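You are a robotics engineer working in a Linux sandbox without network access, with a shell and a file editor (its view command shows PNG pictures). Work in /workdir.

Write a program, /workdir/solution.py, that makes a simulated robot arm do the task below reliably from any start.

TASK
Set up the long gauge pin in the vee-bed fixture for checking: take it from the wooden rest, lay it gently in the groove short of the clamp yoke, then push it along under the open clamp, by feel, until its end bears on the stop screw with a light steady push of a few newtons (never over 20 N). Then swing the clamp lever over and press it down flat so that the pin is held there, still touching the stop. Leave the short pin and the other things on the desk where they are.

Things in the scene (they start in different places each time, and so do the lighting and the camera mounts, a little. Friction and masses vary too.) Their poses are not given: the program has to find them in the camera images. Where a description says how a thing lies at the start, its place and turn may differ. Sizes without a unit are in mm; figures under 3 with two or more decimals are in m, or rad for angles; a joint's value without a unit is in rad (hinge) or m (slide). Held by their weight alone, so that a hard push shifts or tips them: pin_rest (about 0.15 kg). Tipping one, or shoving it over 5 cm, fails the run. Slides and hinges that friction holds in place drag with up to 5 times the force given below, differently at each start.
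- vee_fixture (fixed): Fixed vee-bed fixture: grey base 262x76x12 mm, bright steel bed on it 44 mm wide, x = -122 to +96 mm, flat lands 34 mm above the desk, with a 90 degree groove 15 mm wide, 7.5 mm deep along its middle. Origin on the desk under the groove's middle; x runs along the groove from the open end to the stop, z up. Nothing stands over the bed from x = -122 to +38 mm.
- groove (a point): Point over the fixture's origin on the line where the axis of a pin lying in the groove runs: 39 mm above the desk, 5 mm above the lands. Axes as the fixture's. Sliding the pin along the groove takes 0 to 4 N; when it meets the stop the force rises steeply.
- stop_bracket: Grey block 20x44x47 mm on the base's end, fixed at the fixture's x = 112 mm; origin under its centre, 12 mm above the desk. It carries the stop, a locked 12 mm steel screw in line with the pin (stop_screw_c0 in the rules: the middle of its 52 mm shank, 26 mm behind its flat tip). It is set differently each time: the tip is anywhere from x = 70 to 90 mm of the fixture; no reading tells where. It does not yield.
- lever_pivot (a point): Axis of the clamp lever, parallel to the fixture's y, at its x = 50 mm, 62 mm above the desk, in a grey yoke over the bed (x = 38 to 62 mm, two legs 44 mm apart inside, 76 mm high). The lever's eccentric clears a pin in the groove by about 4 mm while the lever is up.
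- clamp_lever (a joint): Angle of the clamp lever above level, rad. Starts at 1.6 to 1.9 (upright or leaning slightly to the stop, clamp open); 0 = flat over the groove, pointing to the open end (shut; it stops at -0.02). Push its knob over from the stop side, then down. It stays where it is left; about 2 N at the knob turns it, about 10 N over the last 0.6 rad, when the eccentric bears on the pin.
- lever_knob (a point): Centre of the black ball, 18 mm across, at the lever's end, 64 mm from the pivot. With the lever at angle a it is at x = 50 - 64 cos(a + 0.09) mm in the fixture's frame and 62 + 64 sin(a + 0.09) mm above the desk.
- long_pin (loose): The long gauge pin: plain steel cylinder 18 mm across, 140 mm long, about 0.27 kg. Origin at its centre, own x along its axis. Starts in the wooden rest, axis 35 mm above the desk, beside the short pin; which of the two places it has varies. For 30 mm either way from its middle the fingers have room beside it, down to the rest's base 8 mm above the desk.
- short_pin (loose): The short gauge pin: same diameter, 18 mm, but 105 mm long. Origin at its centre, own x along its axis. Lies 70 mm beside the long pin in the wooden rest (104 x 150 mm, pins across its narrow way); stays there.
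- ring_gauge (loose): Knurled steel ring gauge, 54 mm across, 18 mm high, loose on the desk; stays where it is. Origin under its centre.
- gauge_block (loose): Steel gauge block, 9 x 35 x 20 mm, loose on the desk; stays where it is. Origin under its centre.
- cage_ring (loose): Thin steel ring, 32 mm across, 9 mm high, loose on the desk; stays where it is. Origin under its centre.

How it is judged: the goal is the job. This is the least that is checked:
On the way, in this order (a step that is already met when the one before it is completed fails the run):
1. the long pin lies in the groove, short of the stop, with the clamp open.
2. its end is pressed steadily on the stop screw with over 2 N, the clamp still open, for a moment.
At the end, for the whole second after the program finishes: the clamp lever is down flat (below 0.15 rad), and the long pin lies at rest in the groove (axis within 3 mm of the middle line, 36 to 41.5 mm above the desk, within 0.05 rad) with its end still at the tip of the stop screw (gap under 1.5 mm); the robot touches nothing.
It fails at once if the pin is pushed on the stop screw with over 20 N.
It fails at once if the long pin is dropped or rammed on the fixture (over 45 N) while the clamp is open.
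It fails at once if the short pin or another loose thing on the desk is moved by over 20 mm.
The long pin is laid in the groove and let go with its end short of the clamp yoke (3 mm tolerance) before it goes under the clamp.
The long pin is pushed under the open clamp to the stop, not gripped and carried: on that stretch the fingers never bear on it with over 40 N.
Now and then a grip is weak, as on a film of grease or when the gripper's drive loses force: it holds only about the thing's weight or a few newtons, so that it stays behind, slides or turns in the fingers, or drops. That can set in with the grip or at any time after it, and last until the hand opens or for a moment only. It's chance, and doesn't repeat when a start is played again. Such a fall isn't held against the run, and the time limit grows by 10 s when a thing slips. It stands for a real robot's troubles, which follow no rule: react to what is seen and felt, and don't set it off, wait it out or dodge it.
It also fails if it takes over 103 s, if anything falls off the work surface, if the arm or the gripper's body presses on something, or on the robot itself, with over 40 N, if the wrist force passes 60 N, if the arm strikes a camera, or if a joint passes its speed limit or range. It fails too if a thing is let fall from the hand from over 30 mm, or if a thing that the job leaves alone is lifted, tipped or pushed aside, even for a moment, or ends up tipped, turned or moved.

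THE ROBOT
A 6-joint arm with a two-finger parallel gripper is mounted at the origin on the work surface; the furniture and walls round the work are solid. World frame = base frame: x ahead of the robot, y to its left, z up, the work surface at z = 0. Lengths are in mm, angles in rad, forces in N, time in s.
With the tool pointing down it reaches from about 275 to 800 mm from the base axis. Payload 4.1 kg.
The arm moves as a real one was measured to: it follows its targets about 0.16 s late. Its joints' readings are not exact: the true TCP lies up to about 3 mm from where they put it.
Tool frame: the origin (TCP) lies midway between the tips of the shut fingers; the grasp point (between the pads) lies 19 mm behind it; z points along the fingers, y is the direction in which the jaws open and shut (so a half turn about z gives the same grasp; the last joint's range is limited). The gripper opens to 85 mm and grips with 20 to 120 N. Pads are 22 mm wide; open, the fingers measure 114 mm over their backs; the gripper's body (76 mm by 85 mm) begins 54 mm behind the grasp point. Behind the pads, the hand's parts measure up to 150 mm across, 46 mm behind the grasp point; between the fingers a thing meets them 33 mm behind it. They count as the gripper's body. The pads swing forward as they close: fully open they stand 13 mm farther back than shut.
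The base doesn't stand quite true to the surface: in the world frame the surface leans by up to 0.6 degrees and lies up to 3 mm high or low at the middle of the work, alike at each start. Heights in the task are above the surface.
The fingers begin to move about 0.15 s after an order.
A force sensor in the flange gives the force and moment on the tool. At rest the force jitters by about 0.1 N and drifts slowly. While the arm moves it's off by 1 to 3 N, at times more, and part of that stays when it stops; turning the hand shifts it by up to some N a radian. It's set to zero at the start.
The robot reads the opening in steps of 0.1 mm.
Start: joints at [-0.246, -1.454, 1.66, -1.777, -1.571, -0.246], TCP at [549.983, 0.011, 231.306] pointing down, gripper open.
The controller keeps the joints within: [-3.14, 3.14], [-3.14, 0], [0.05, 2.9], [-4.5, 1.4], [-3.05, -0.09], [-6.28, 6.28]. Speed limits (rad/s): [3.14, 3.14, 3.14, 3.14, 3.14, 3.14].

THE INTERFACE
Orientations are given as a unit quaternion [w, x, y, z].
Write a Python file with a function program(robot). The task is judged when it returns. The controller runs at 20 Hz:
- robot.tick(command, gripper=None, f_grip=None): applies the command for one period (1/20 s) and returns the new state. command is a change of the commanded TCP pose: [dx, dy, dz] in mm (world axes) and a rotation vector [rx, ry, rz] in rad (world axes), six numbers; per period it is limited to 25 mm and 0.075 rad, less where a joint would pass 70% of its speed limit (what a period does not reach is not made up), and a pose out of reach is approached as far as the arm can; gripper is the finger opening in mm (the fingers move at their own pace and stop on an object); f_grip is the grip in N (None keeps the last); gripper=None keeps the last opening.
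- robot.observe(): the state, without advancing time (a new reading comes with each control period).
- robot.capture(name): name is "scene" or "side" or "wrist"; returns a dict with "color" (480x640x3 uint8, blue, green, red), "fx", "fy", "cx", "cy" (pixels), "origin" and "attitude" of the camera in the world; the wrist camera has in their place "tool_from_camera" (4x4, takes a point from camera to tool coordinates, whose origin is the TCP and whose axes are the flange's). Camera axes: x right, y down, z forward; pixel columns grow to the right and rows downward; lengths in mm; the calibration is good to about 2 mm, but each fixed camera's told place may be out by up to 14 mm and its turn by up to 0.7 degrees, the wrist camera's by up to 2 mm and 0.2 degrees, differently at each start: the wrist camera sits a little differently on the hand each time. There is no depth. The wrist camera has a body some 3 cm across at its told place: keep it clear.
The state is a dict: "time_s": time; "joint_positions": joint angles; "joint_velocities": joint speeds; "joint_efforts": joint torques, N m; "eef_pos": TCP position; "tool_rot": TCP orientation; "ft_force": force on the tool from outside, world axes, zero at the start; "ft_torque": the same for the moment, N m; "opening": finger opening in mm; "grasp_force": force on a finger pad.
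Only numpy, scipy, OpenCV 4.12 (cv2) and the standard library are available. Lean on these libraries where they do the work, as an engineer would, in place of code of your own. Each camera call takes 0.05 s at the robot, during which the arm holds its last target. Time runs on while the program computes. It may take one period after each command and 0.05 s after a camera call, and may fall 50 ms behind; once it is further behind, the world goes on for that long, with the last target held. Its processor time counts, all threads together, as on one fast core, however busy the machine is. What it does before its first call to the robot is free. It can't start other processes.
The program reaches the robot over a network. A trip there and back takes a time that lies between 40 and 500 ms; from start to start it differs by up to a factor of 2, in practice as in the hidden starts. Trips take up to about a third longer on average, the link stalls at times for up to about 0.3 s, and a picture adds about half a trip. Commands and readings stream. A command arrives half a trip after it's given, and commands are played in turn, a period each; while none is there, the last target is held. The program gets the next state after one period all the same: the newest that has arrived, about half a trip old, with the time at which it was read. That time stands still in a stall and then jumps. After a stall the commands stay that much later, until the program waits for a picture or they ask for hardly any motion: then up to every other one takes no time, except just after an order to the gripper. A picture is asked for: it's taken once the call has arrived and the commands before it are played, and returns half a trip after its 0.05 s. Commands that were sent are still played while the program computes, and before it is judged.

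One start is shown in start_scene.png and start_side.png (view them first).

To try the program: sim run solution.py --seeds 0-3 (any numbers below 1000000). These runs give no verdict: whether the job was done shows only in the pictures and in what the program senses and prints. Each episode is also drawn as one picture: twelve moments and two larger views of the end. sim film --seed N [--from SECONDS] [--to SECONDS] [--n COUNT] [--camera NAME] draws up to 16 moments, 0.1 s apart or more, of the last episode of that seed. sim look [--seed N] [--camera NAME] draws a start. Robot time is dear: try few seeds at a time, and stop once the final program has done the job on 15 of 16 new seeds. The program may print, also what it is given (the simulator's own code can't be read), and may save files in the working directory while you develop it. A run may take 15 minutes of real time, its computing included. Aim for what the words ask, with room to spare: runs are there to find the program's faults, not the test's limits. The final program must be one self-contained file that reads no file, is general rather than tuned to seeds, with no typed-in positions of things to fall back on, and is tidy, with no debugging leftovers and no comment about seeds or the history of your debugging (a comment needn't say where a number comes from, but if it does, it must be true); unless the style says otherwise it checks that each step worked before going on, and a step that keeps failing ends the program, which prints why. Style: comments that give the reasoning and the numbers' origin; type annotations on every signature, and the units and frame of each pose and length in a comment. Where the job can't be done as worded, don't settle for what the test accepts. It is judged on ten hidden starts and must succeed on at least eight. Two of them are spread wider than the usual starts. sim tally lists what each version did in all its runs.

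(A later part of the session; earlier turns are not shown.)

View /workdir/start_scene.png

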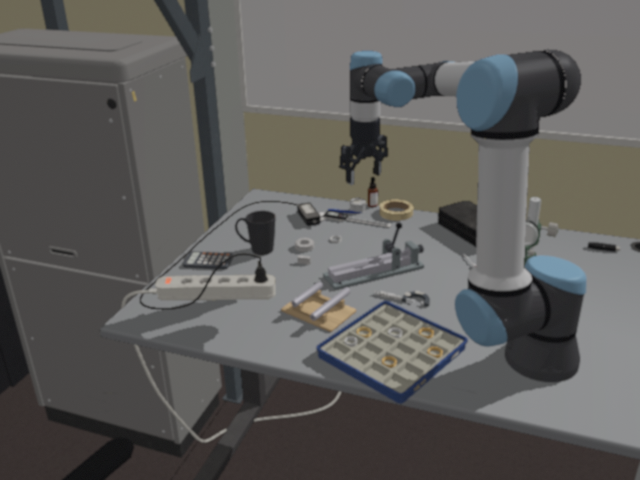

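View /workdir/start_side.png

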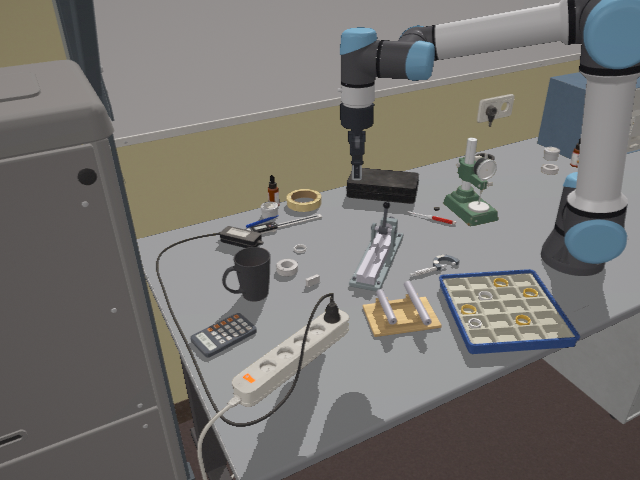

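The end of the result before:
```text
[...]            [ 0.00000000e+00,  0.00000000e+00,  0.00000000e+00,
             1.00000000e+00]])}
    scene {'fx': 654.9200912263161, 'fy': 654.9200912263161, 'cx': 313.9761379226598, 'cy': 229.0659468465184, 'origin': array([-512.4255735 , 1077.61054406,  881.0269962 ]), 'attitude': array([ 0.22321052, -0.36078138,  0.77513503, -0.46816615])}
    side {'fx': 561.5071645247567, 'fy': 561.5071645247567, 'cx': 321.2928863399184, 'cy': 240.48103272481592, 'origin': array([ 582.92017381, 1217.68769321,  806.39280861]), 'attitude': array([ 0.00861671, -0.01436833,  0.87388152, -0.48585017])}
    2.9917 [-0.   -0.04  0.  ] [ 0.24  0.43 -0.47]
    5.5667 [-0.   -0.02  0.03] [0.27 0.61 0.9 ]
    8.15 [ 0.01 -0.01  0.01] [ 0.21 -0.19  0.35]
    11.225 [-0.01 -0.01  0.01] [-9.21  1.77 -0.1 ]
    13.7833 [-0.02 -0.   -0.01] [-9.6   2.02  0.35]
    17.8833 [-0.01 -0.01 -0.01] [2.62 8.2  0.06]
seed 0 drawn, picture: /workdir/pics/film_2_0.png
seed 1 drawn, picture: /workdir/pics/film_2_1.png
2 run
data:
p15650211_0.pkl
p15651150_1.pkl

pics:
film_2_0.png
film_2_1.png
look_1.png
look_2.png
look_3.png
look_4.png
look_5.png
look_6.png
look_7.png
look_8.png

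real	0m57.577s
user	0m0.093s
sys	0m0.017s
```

```bash
cd /workdir; python3 -c "
import cv2,numpy as np,pickle,glob
for k,f in enumerate(sorted(glob.glob('data/*.pkl'))):
  out,fx,log=pickle.load(open(f,'rb'))
  im=[c['color'] for c,s in out[1:]]
  cv2.imwrite(f'm{k}.png',np.vstack([np.hstack(im[i:i+2]) for i in (0,2,4)]))
  for p,s in log[:48]: print(round(s['time_s'],3),np.round(p,1),np.round(s['eef_pos'],1),np.round(s['ft_force'],2))
"
```

View /workdir/m0.png

View /workdir/m1.png

View /workdir/pics/film_2_1.png

```text
0.608 [549.9   0.  231.3] [550.    0.  231.3] [0.17 0.11 0.27]
0.658 [549.8   0.  231.4] [550.    0.  231.3] [-0.16  0.01  0.01]
0.7 [549.5   0.  231.7] [550.   -0.  231.3] [-0.23 -0.04  0.07]
0.717 [548.8   0.  232.2] [550.    0.  231.3] [0.01 0.11 0.11]
0.792 [547.8   0.  233. ] [550.   -0.  231.3] [ 0.1   0.17 -0.04]
0.858 [546.5   0.  234.1] [549.8  -0.  231.4] [ 0.15 -0.39  0.14]
0.908 [544.8   0.  235.5] [549.6  -0.  231.6] [ 0.28 -0.12 -0.13]
0.95 [542.7   0.  237.2] [549.3   0.  231.8] [ 0.17 -0.44 -0.05]
1.0 [540.2   0.  239.2] [548.6   0.  232.3] [ 0.52  0.11 -0.54]
1.058 [537.4   0.  241.5] [547.5  -0.  233.2] [ 0.27  0.21 -0.48]
1.108 [534.3   0.  244. ] [546.2   0.  234.3] [ 0.61  0.17 -0.67]
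1.158 [530.9   0.  246.8] [544.5   0.  235.6] [ 0.51 -0.14 -0.6 ]
1.208 [527.4   0.  249.6] [542.5   0.  237.3] [ 0.76  0.42 -0.69]
1.258 [523.7   0.  252.6] [540.1   0.  239.2] [ 0.42 -0.01 -0.33]
1.308 [520.    0.  255.6] [537.4   0.  241.4] [-0.34  0.34 -0.3 ]
1.358 [516.2   0.  258.7] [534.5  -0.  243.9] [ 0.12  0.58 -0.8 ]
1.408 [512.6   0.  261.7] [531.2  -0.  246.5] [ 0.52  0.87 -0.82]
1.458 [509.    0.  264.5] [527.8  -0.  249.3] [ 0.41 -0.08 -0.97]
1.508 [505.7   0.  267.3] [524.3  -0.  252.2] [ 0.75  0.44 -0.69]
1.558 [502.6   0.  269.8] [520.7  -0.  255.2] [-0.35  0.26 -0.48]
1.608 [499.8   0.  272.1] [517.   -0.  258.1] [ 0.35  0.78 -0.2 ]
1.65 [497.3   0.  274.1] [514.1  -0.  260.6] [ 0.68  0.75 -0.17]
1.708 [495.2   0.  275.8] [510.   -0.  263.9] [ 0.27  0.24 -0.32]
1.758 [493.5   0.  277.2] [506.7  -0.  266.5] [ 0.23  0.25 -0.92]
1.808 [492.1   0.  278.3] [503.7  -0.  269.1] [ 0.14  0.29 -0.56]
1.858 [491.2   0.  279.1] [500.9  -0.  271.3] [ 0.24 -0.47 -0.43]
1.908 [490.5   0.  279.6] [498.4  -0.  273.4] [ 0.3  -0.11 -0.44]
1.958 [490.2   0.  279.9] [496.2   0.  275.1] [ 0.41 -0.02 -0.43]
2.008 [490.   0. 280.] [494.5  -0.  276.5] [ 0.25  0.23 -0.33]
2.058 [490.   0. 280.] [493.   -0.  277.7] [ 0.16  0.38 -0.48]
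2.108 [490.   0. 280.] [492.    0.  278.5] [-0.2   0.3  -0.58]
2.15 [490.   0. 280.] [491.3   0.  279.1] [-0.12  0.5  -0.98]
2.208 [490.   0. 280.] [490.7  -0.  279.5] [-0.49  0.47 -0.53]
2.258 [490.   0. 280.] [490.4   0.  279.8] [ 0.04  0.36 -0.66]
2.308 [490.   0. 280.] [490.2  -0.  279.9] [-0.09  0.48 -0.65]
2.358 [490.   0. 280.] [490.1   0.  280. ] [-0.05  0.65 -0.79]
2.392 [490.   0. 280.] [490.1   0.  280. ] [ 0.11  0.25 -1.09]
2.45 [490.   0. 280.] [490.   0. 280.] [-0.13  0.51 -0.78]
2.508 [490.   0. 280.] [490.   0. 280.] [-0.21  0.35 -0.79]
2.558 [490.   0. 280.] [490.   0. 280.] [ 0.04  0.34 -0.54]
2.6 [490.   0. 280.] [490.   0. 280.] [-0.03  0.41 -0.58]
2.658 [490.   0. 280.] [490.   0. 280.] [ 0.05  0.4  -0.62]
2.708 [490.   0. 280.] [490.  -0. 280.] [-0.04  0.26 -0.57]
2.75 [490.   0. 280.] [490.   0. 280.] [-0.26  0.32 -0.69]
2.808 [490.   0. 280.] [490.   0. 280.] [ 0.06  0.43 -0.57]
2.858 [490.   0. 280.] [490.   0. 280.] [-0.06  0.44 -0.61]
3.125 [490.  -0. 280.] [490.   0. 280.] [ 0.19  0.49 -0.85]
3.175 [ 4.899e+02 -2.000e-01  2.797e+02] [490.   0. 280.] [-0.04  0.29 -0.89]
0.75 [550.    0.  231.3] [550.   -0.  231.3] [-0.    0.34 -0.16]
0.792 [549.8   0.  231.4] [550.    0.  231.3] [-0.05  0.2   0.01]
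0.85 [549.5   0.  231.7] [550.    0.  231.3] [-0.06  0.07  0.26]
0.892 [548.8   0.  232.2] [550.    0.  231.3] [ 0.16 -0.11 -0.21]
0.95 [547.9   0.  233. ] [550.    0.  231.3] [ 0.1  -0.11 -0.05]
1.008 [546.5   0.  234.1] [549.9  -0.  231.4] [-0.08 -0.1   0.06]
1.033 [544.8   0.  235.5] [549.8  -0.  231.4] [-0.04 -0.15  0.17]
1.075 [542.7   0.  237.2] [549.7  -0.  231.5] [0.14 0.19 0.08]
1.158 [540.2   0.  239.2] [549.    0.  232.1] [-0.01 -0.1  -0.28]
1.2 [537.4   0.  241.5] [548.4   0.  232.6] [ 0.29  0.23 -0.22]
1.25 [534.3   0.  244. ] [547.3   0.  233.4] [0.62 0.02 0.05]
1.3 [530.9   0.  246.8] [545.9   0.  234.5] [0.39 0.07 0.34]
1.35 [527.4   0.  249.6] [544.2  -0.  235.9] [ 0.58 -0.16 -0.07]
1.4 [523.7   0.  252.6] [542.1   0.  237.6] [ 0.75  0.06 -0.07]
1.45 [520.    0.  255.6] [539.7  -0.  239.6] [ 1.04  0.47 -0.7 ]
1.467 [516.3   0.  258.7] [538.8   0.  240.3] [ 0.78  0.54 -0.71]
1.55 [512.6   0.  261.7] [533.9  -0.  244.3] [ 0.88  0.43 -0.2 ]
1.6 [509.    0.  264.5] [530.7  -0.  247. ] [ 0.24  0.66 -0.98]
1.65 [505.7   0.  267.3] [527.2  -0.  249.8] [ 0.18  0.82 -0.35]
1.7 [502.6   0.  269.8] [523.7  -0.  252.7] [ 0.16 -0.06 -0.47]
1.75 [499.8   0.  272.1] [520.1  -0.  255.7] [ 0.13  0.22 -0.38]
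1.8 [497.3   0.  274.1] [516.4  -0.  258.6] [-0.14  0.51  0.28]
1.85 [495.2   0.  275.8] [512.9  -0.  261.5] [0.45 0.46 0.62]
1.9 [493.5   0.  277.2] [509.4  -0.  264.3] [0.86 0.15 0.19]
1.95 [492.1   0.  278.3] [506.2  -0.  267. ] [ 0.9   0.56 -0.27]
2.0 [491.2   0.  279.1] [503.2  -0.  269.5] [ 0.4   0.24 -0.04]
2.05 [490.5   0.  279.6] [500.4  -0.  271.7] [0.34 0.52 0.07]
2.1 [490.2   0.  279.9] [498.   -0.  273.7] [0.32 0.28 0.01]
2.15 [490.   0. 280.] [495.9   0.  275.4] [ 0.09  0.56 -0.43]
2.2 [490.  -0. 280.] [494.2  -0.  276.7] [ 0.42  0.2  -0.66]
2.25 [490.   0. 280.] [492.8  -0.  277.8] [ 0.64  0.35 -0.28]
2.3 [490.   0. 280.] [491.8  -0.  278.7] [ 0.67  0.59 -0.28]
2.35 [490.   0. 280.] [491.1   0.  279.2] [ 0.34  0.36 -0.28]
2.4 [490.   0. 280.] [490.6  -0.  279.6] [ 0.16  0.34 -0.04]
2.458 [490.   0. 280.] [490.3  -0.  279.8] [ 0.17  0.51 -0.39]
2.5 [490.   0. 280.] [490.2  -0.  279.9] [ 0.33  0.48 -0.35]
2.55 [490.   0. 280.] [490.1  -0.  280. ] [ 0.24  0.49 -0.4 ]
2.592 [490.   0. 280.] [490.1   0.  280. ] [ 0.33  0.68 -0.51]
2.642 [490.   0. 280.] [490.   0. 280.] [ 0.39  0.67 -0.3 ]
2.7 [490.   0. 280.] [490.   0. 280.] [ 0.18  0.64 -0.33]
2.75 [490.   0. 280.] [490.  -0. 280.] [ 0.51  0.41 -0.48]
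2.775 [490.   0. 280.] [490.  -0. 280.] [ 0.19  0.45 -0.44]
2.842 [490.   0. 280.] [490.  -0. 280.] [ 0.24  0.66 -0.42]
2.9 [490.   0. 280.] [490.  -0. 280.] [ 0.29  0.49 -0.66]
2.958 [490.   0. 280.] [490.  -0. 280.] [ 0.07  0.54 -0.32]
2.992 [490.   0. 280.] [490.  -0. 280.] [ 0.24  0.43 -0.47]
3.317 [490.  -0. 280.] [490.  -0. 280.] [ 0.23  0.69 -0.46]
3.358 [ 4.899e+02 -2.000e-01  2.797e+02] [490.  -0. 280.] [ 0.11  0.72 -0.57]
```

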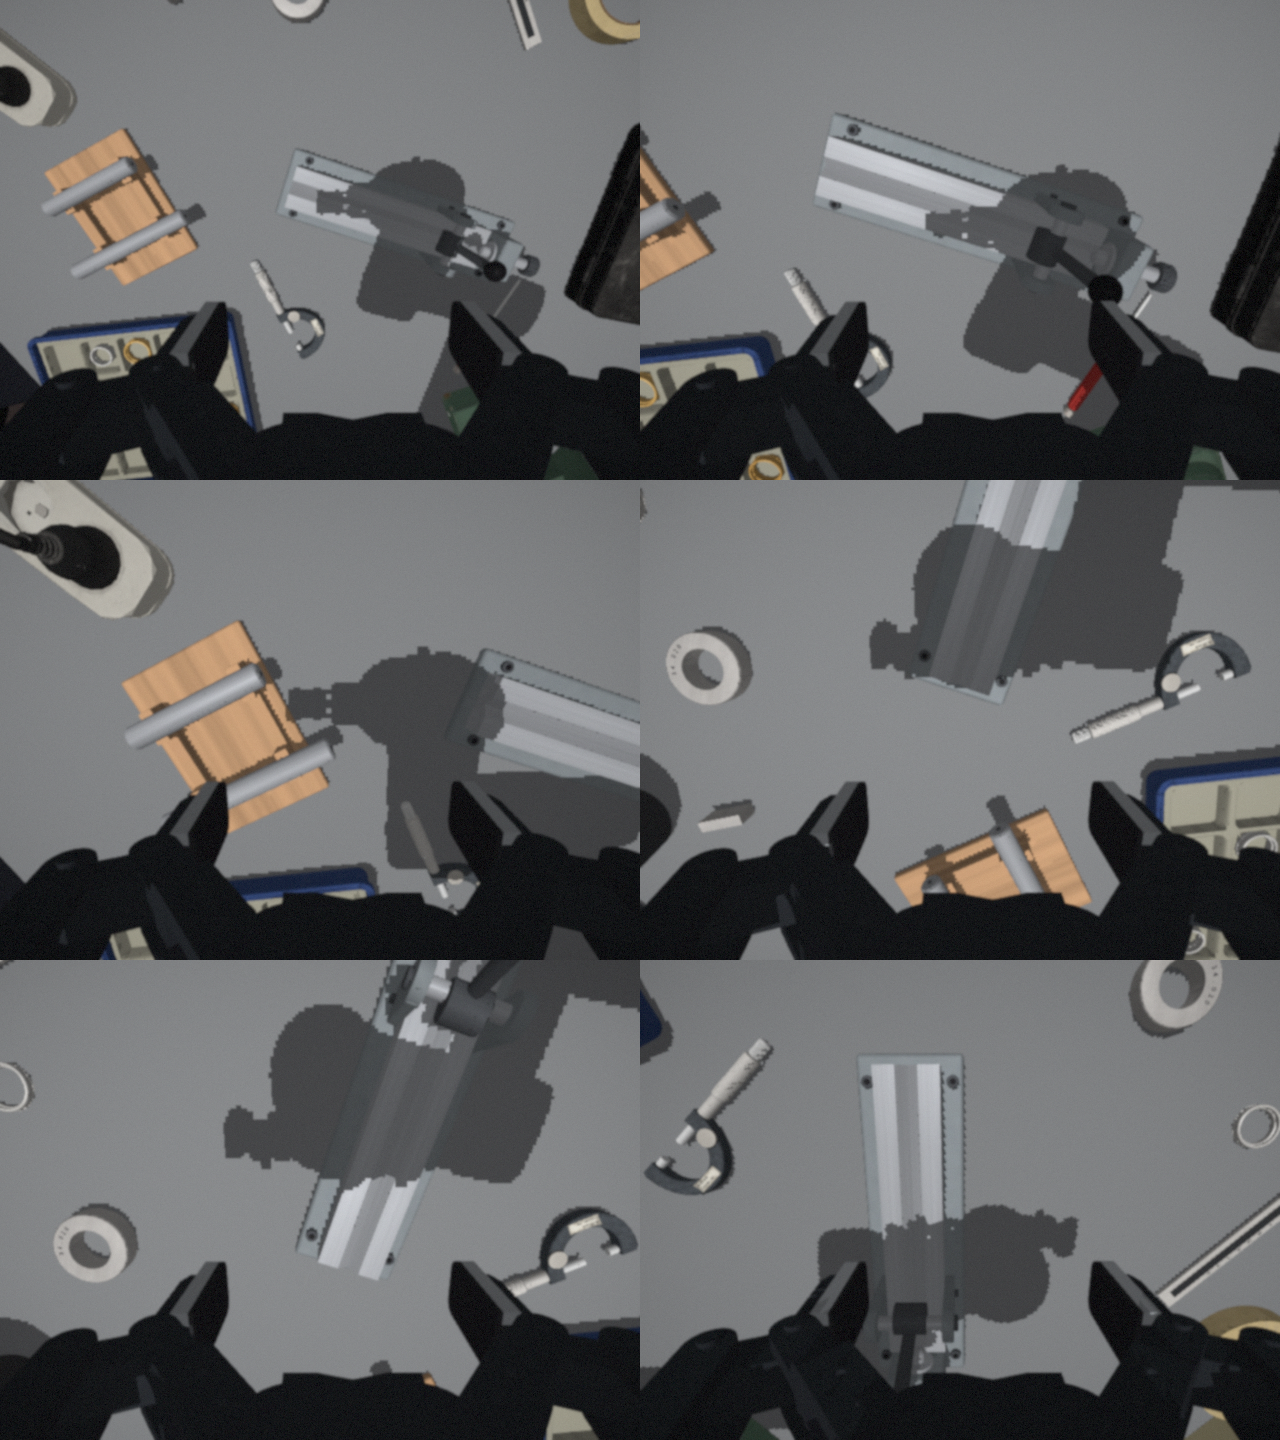

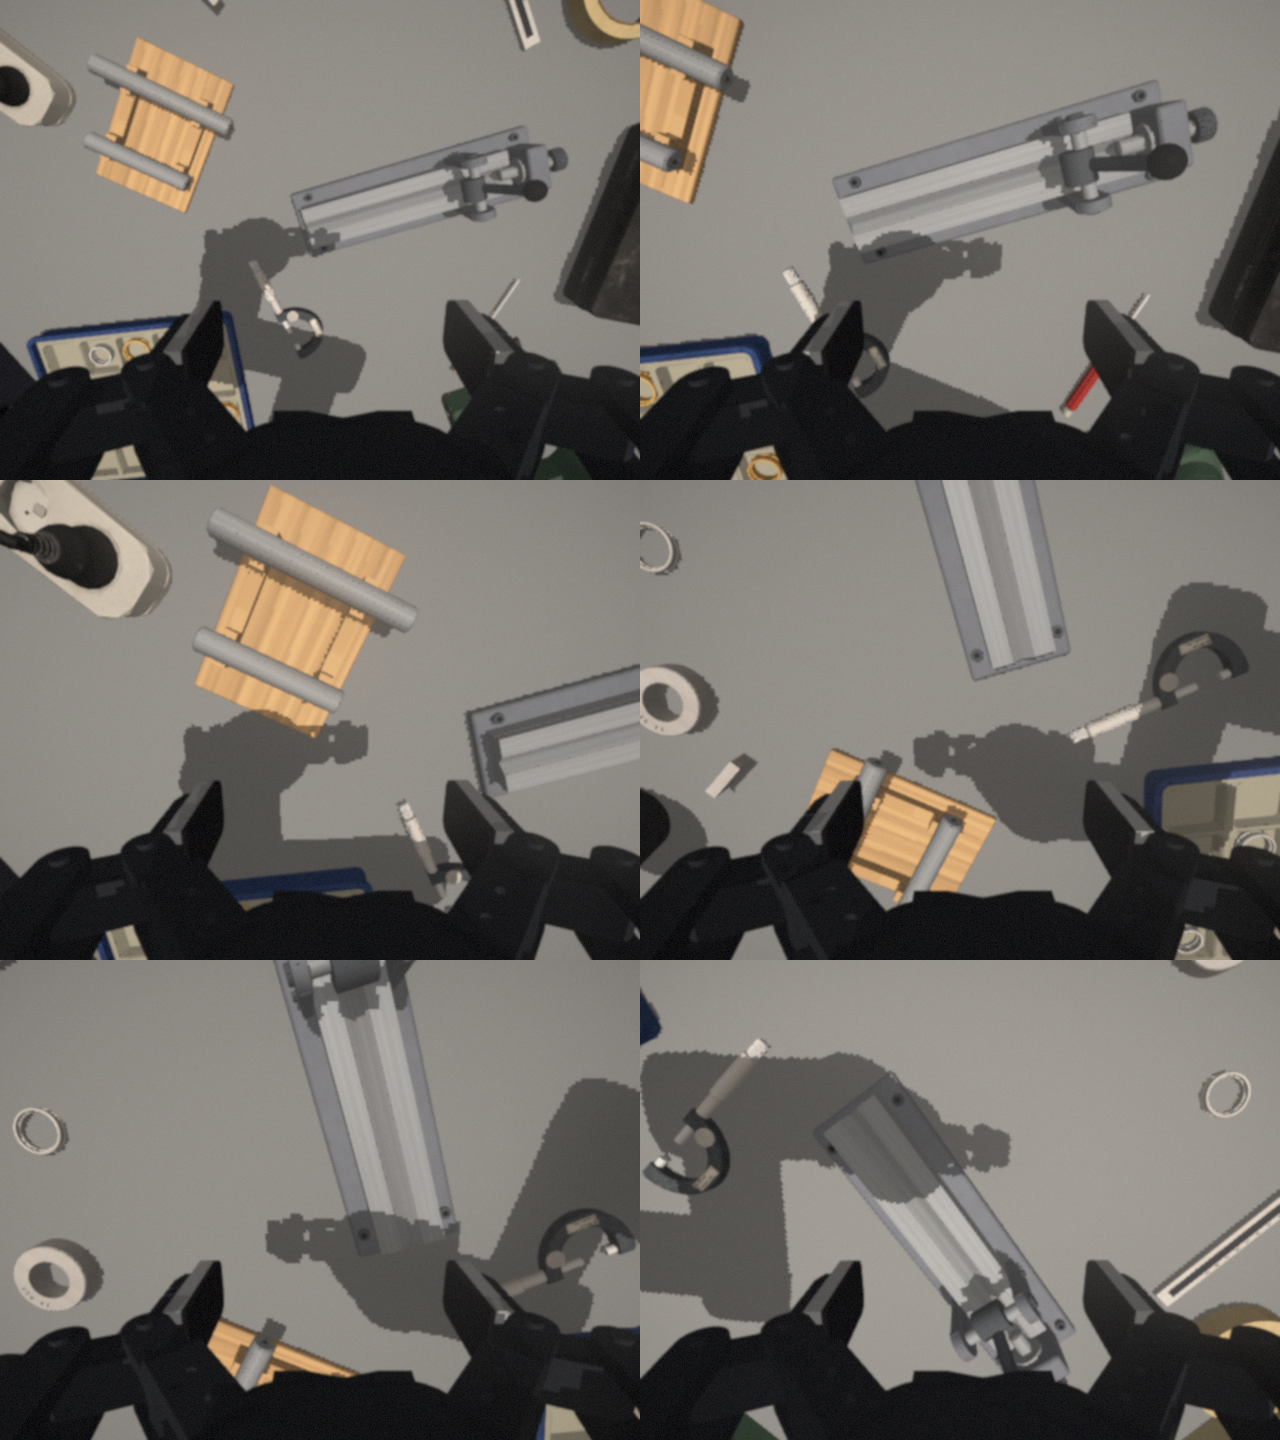

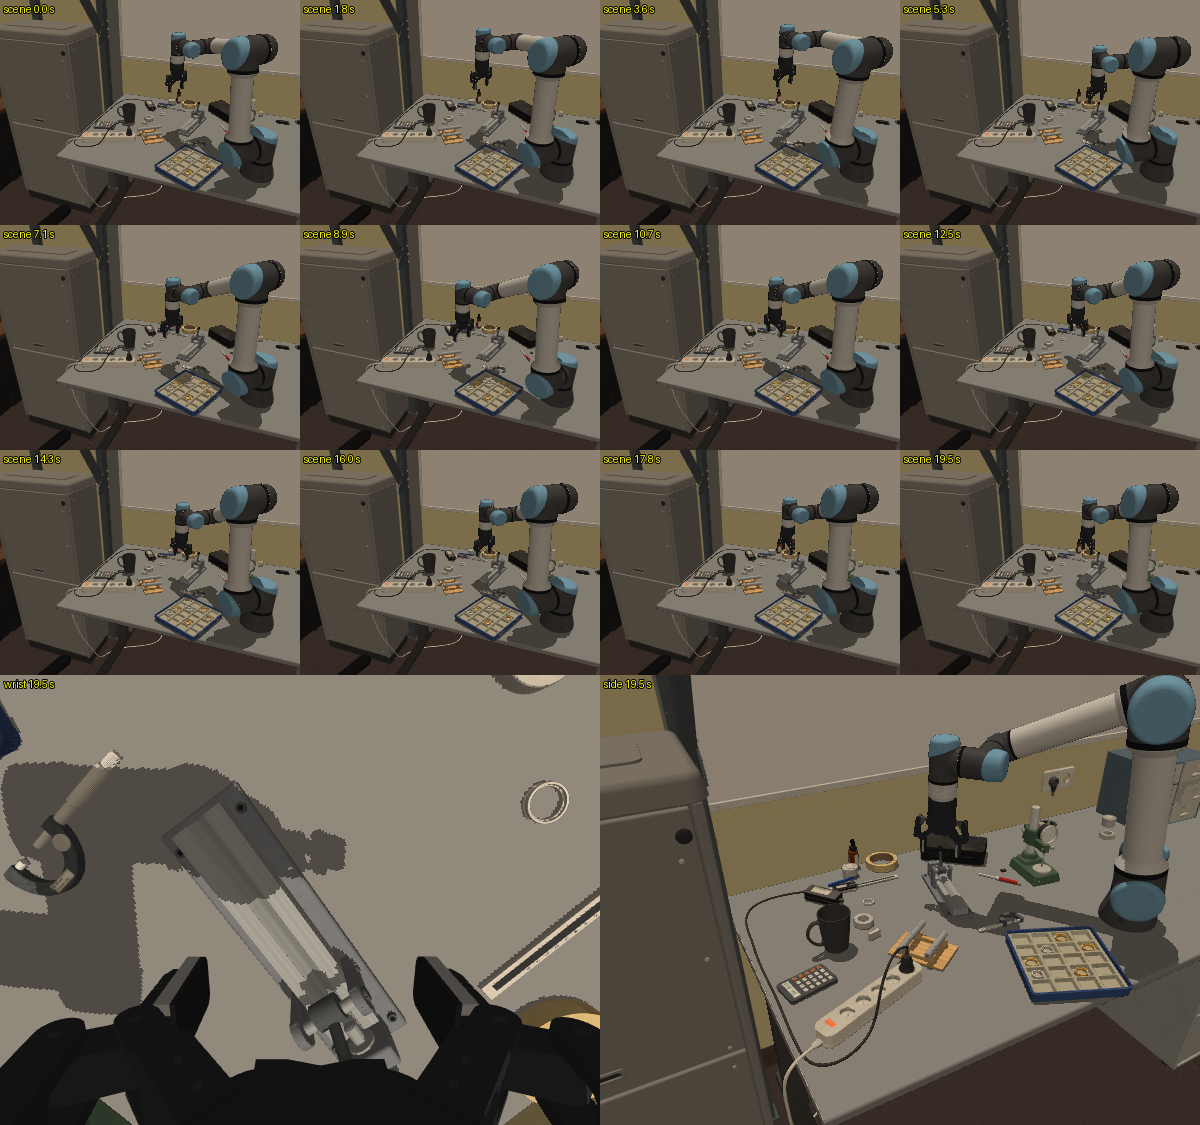

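```bash
cd /workdir; mkdir -p looks; time (for s in $(seq 0 35); do f=$(sim look --seed $s --camera wrist | awk '{print $2}'); cp $f looks/w$s.png; done); python3 -c "
import cv2,numpy as np,pickle,glob
im=[cv2.resize(cv2.imread(f'looks/w{i}.png'),(320,240),interpolation=cv2.INTER_AREA) for i in range(36)]
cv2.imwrite('m.png',np.vstack([np.hstack(im[i:i+6]) for i in range(0,36,6)]))
fs=sorted(glob.glob('data/*.pkl'))
o0=pickle.load(open(fs[0],'rb'))[0];o1=pickle.load(open(fs[1],'rb'))[0]
z=lambda a:cv2.resize(a,None,fx=3,fy=3,interpolation=cv2.INTER_CUBIC)
cv2.imwrite('m2.png',np.vstack([z(o1[2][0]['color'][60:280,170:600]),z(o1[3][0]['color'][0:270,100:530])]))
"
```

View /workdir/m.png

View /workdir/m2.png

```text

real	4m16.919s
user	0m1.768s
sys	0m0.899s
```

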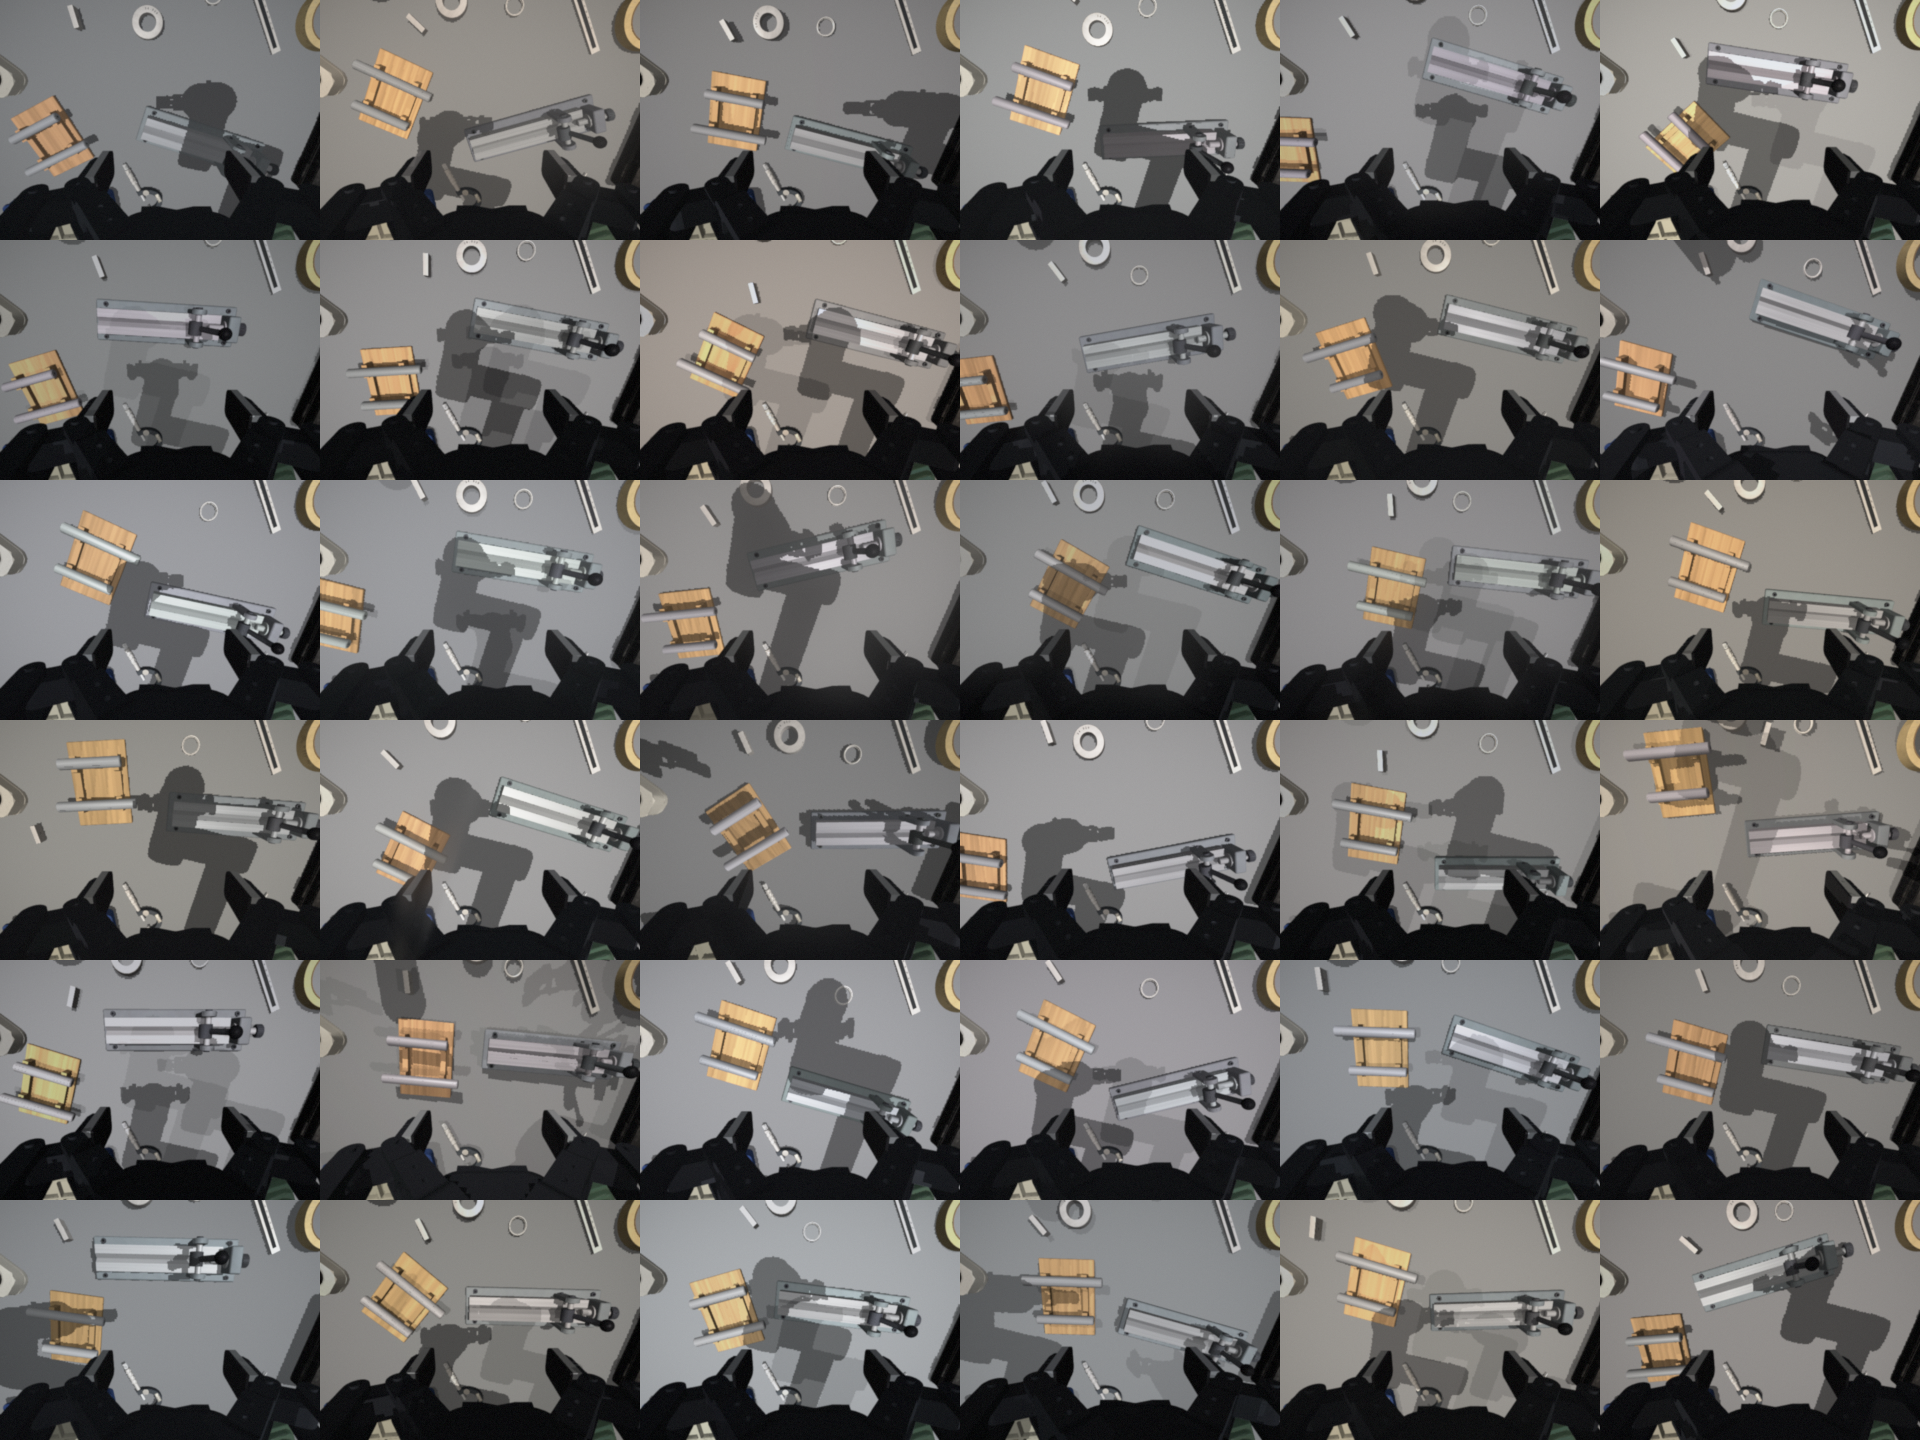

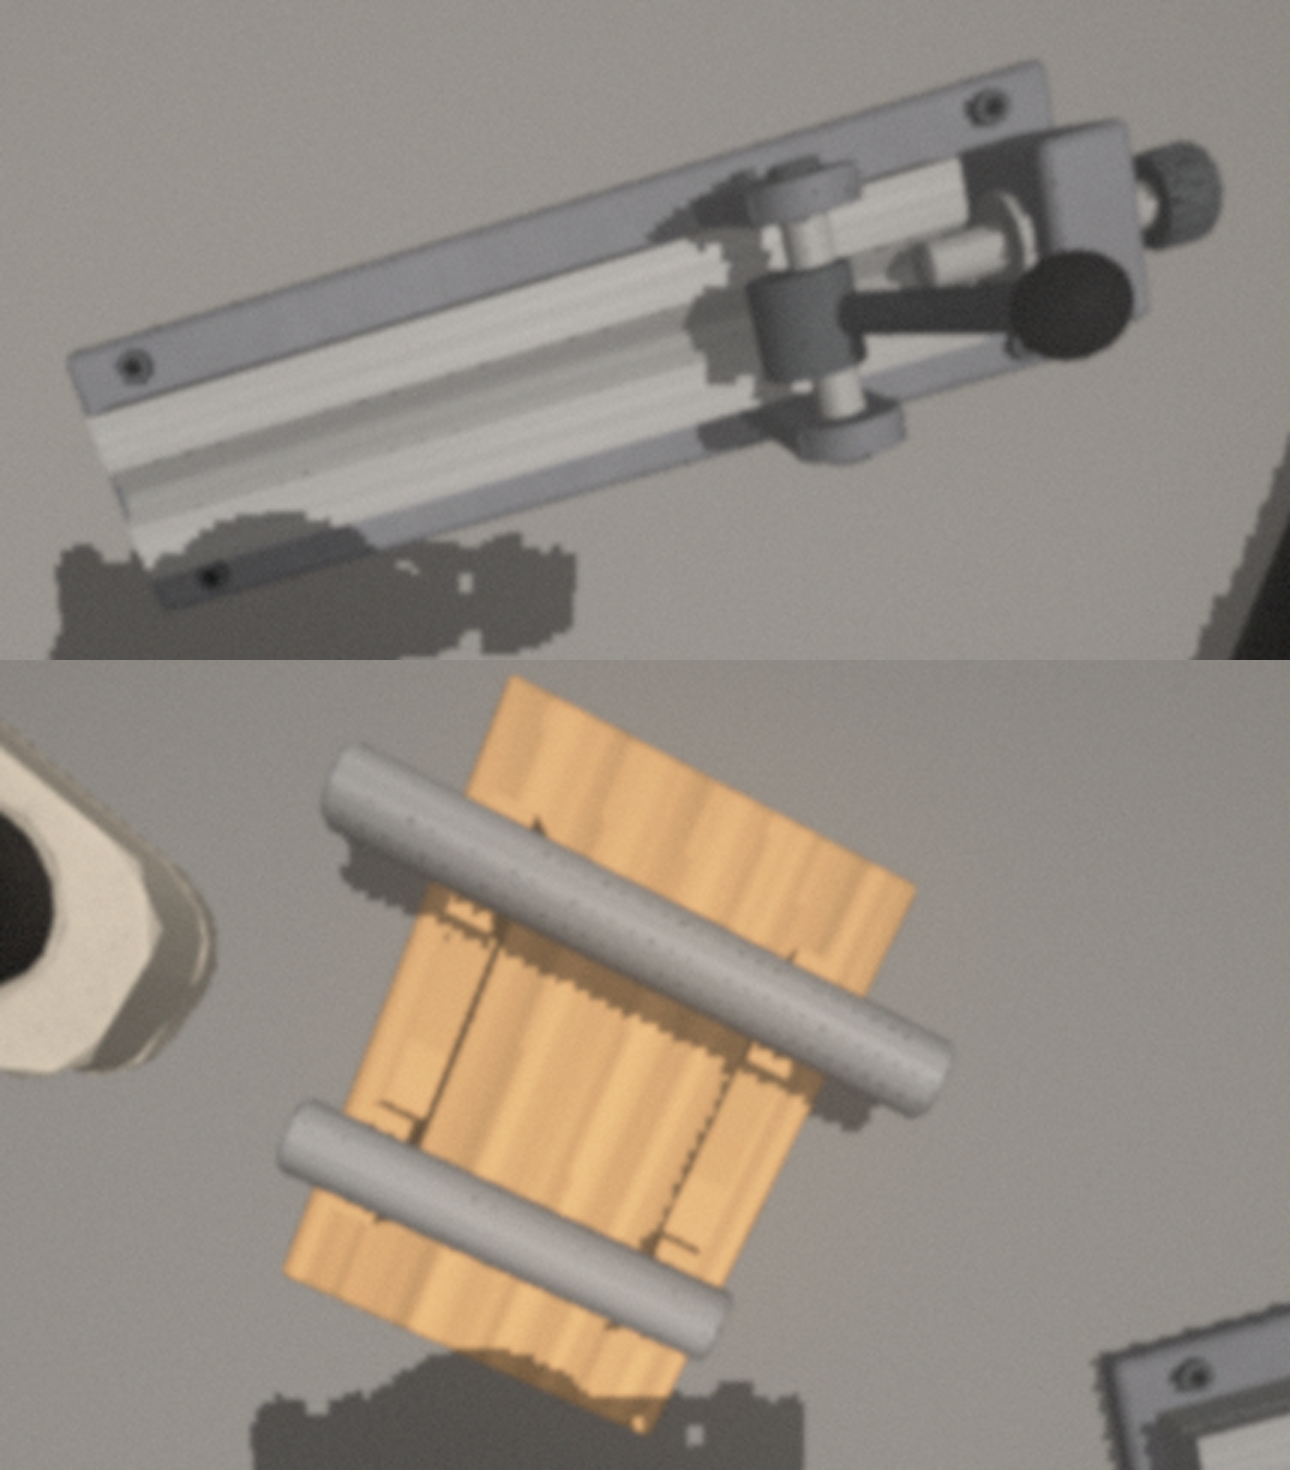

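```bash
cd /workdir; cat > ba.py <<'E'
import cv2,numpy as np,pickle,glob
from scipy.spatial.transform import Rotation as Rot
from scipy.optimize import least_squares
fs=sorted(glob.glob('data/p*.pkl'))
def T(s):
    q=s['tool_rot'];M=np.eye(4);M[:3,:3]=Rot.from_quat([q[1],q[2],q[3],q[0]]).as_matrix();M[:3,3]=s['eef_pos'];return M
# rough hand-picked bolt pixels: (view, bolt, u, v)
P={0:[(1,0,310,160),(1,1,293,213),(1,2,500,223),(2,0,213,129),(2,1,195,204),(2,2,484,220),(3,0,507,186),(3,1,473,260),(4,0,284,176),(4,1,361,200),(5,0,312,275),(5,1,390,299),(6,0,313,122),(6,1,227,122),(6,2,316,393),(6,3,246,393),(0,0,309,227),(0,2,516,293)],
1:[(1,0,308,197),(1,1,324,248),(1,2,514,136),(2,0,215,182),(2,1,240,252),(2,2,499,95),(3,0,497,238),(4,0,337,175),(4,1,417,151),(5,0,364,274),(5,1,445,252),(6,0,257,139),(6,2,420,364),(0,0,308,264),(0,2,531,201)]}
for k in (0,1):
  out=pickle.load(open(fs[k],'rb'))[0]; obs=[]
  for v,b,x,y in P[k]:
    g=np.log(out[v][0]['color'].astype(np.float32).mean(2)+5); d=cv2.GaussianBlur(g,(0,0),1.8)-cv2.GaussianBlur(g,(0,0),4)
    w=cv2.resize(cv2.getRectSubPix(d,(9,9),(x,y)),None,fx=10,fy=10,interpolation=cv2.INTER_CUBIC); j,i=np.unravel_index(w.argmin(),w.shape)
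    obs.append((v,b,x-4+(i-4.5)/10,y-4+(j-4.5)/10))
  c=out[0][0]
  def res(p,full):
    X=p[:12].reshape(4,3); D=np.eye(4); D[:3,3]=p[12:15]*full; D[:3,:3]=Rot.from_rotvec(p[15:18]*1e-3*full).as_matrix(); r=[]
    for v,b,x,y in obs:
      q=np.linalg.inv(T(out[v][1])@D@c['tool_from_camera'])@np.r_[X[b],1]; n=q[:2]/q[2]; n=n*(1+(full>0)*p[18]*(n@n))
      r+=[n[0]*c['fx']+c['cx']-x,n[1]*c['fy']+c['cy']-y]
    return np.r_[r,p[12:15]/2*.3,p[15:18]/3*.3,p[18]*.01,(X[3]-X[2]-X[1]+X[0])*.3]
  for full in (0,1):
    s=least_squares(res,np.r_[[500,0,12]*4,np.zeros(7)],args=(full,)); X=s.x[:12].reshape(4,3)
    print(k,full,np.round(X,1).tolist(),np.round(s.x[12:],3),'rms',np.sqrt(np.mean(s.fun[:len(obs)*2]**2)),np.linalg.norm(X[0]-X[1]),np.linalg.norm(X[0]-X[2]))
  print(np.round(s.fun[:len(obs)*2],1))
E
python3 ba.py
```

```text
0 0 [[533.1, 18.8, 21.8], [476.1, 37.5, 21.8], [462.7, -195.6, 21.3], [405.8, -177.1, 21.4]] [0. 0. 0. 0. 0. 0. 0.] rms 0.5075085041013083 59.99669608034884 225.6389695815423
0 1 [[533.4, 18.9, 22.3], [476.3, 37.7, 22.0], [462.9, -195.7, 22.0], [405.3, -177.0, 22.0]] [ 0.539 -0.658 -0.    -1.354 -1.93  -0.844 -0.02 ] rms 0.1860532581844522 60.1424710522665 225.94313559133303
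[-0.1 -0.2 -0.2 -0.1  0.2  0.4  0.1  0.1  0.1  0.  -0.4  0.  -0.1  0.
  0.1 -0.1 -0.1  0.   0.4 -0.2  0.  -0.1 -0.4  0.1  0.1 -0.1 -0.1 -0.
  0.1  0.1  0.  -0.   0.1  0.4  0.2 -0.2]
1 0 [[493.7, 19.6, 20.7], [436.7, 2.5, 20.9], [557.1, -196.7, 21.2], [500.2, -213.8, 21.4]] [0. 0. 0. 0. 0. 0. 0.] rms 0.8991989361551909 59.44056154924045 225.36752621196408
1 1 [[493.6, 18.7, 21.1], [436.1, 1.5, 21.6], [558.1, -198.7, 19.8], [500.6, -215.9, 20.2]] [ 4.010e-01  1.150e+00  0.000e+00 -1.873e+00 -5.040e-01 -2.112e+00
 -1.000e-03] rms 0.2281913728696951 60.0115419607458 226.69398841730205
[ 0.   0.1 -0.3 -0.6  0.4  0.1 -0.  -0.   0.   0.1 -0.4  0.1 -0.2  0.1
 -0.2 -0.1 -0.  -0.2  0.  -0.   0.3  0.   0.3 -0.   0.1 -0.1 -0.   0.6
  0.2 -0.1]
```

```bash
cd /workdir; cat > rect.py <<'E'
exec(open('ba.py').read().split('# rough')[0])
B={0:np.array([[533.4, 18.9, 22.3], [476.3, 37.7, 22.0], [462.9, -195.7, 22.0], [405.3, -177.0, 22.0]]),1:np.array([[493.6, 18.7, 21.1], [436.1, 1.5, 21.6], [558.1, -198.7, 19.8], [500.6, -215.9, 20.2]])}
Dp={0:[0.539,-0.658,0,-1.354,-1.93,-0.844],1:[.4,1.15,0,-1.87,-.5,-2.1]}
rows=[]
for k,views in((1,(2,5,6)),(0,(2,6))):
  out=pickle.load(open(fs[k],'rb'))[0]; X=B[k]; o=X.mean(0); ex=(X[2]+X[3]-X[0]-X[1]); ex[2]=0; ex/=np.linalg.norm(ex); ey=np.cross([0,0,1],ex)
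  D=np.eye(4); D[:3,3]=Dp[k][:3]; D[:3,:3]=Rot.from_rotvec(np.array(Dp[k][3:])*1e-3).as_matrix()
  for v in views:
    c,s=out[v]; W=np.linalg.inv(T(s)@D@c['tool_from_camera']); row=[]
    for z in (15,37):
      xx,yy=np.meshgrid(np.arange(-150,150,1/3),np.arange(50,-50,-1/3)); P=o+xx[...,None]*ex+yy[...,None]*ey; P[...,2]=z
      q=P@W[:3,:3].T+W[:3,3]; im=cv2.remap(c['color'],(q[...,0]/q[...,2]*c['fx']+c['cx']).astype('f4'),(q[...,1]/q[...,2]*c['fx']+c['cy']).astype('f4'),cv2.INTER_CUBIC)
      im=cv2.convertScaleAbs(im,alpha=1.35)
      for y in ((38,-38) if z==15 else (22,7.5,0,-7.5,-22)): im[int((50-y)*3),np.arange(900)%60<8]=(0,0,255)
      for x in ((-131,131) if z==15 else (-122,96)): im[np.arange(300)%30<6,int((150+x)*3)]=(0,0,255)
      row.append(im)
    rows.append(np.hstack(row))
cv2.imwrite('m.png',np.vstack(rows))
E
python3 rect.py
```

View /workdir/m.png

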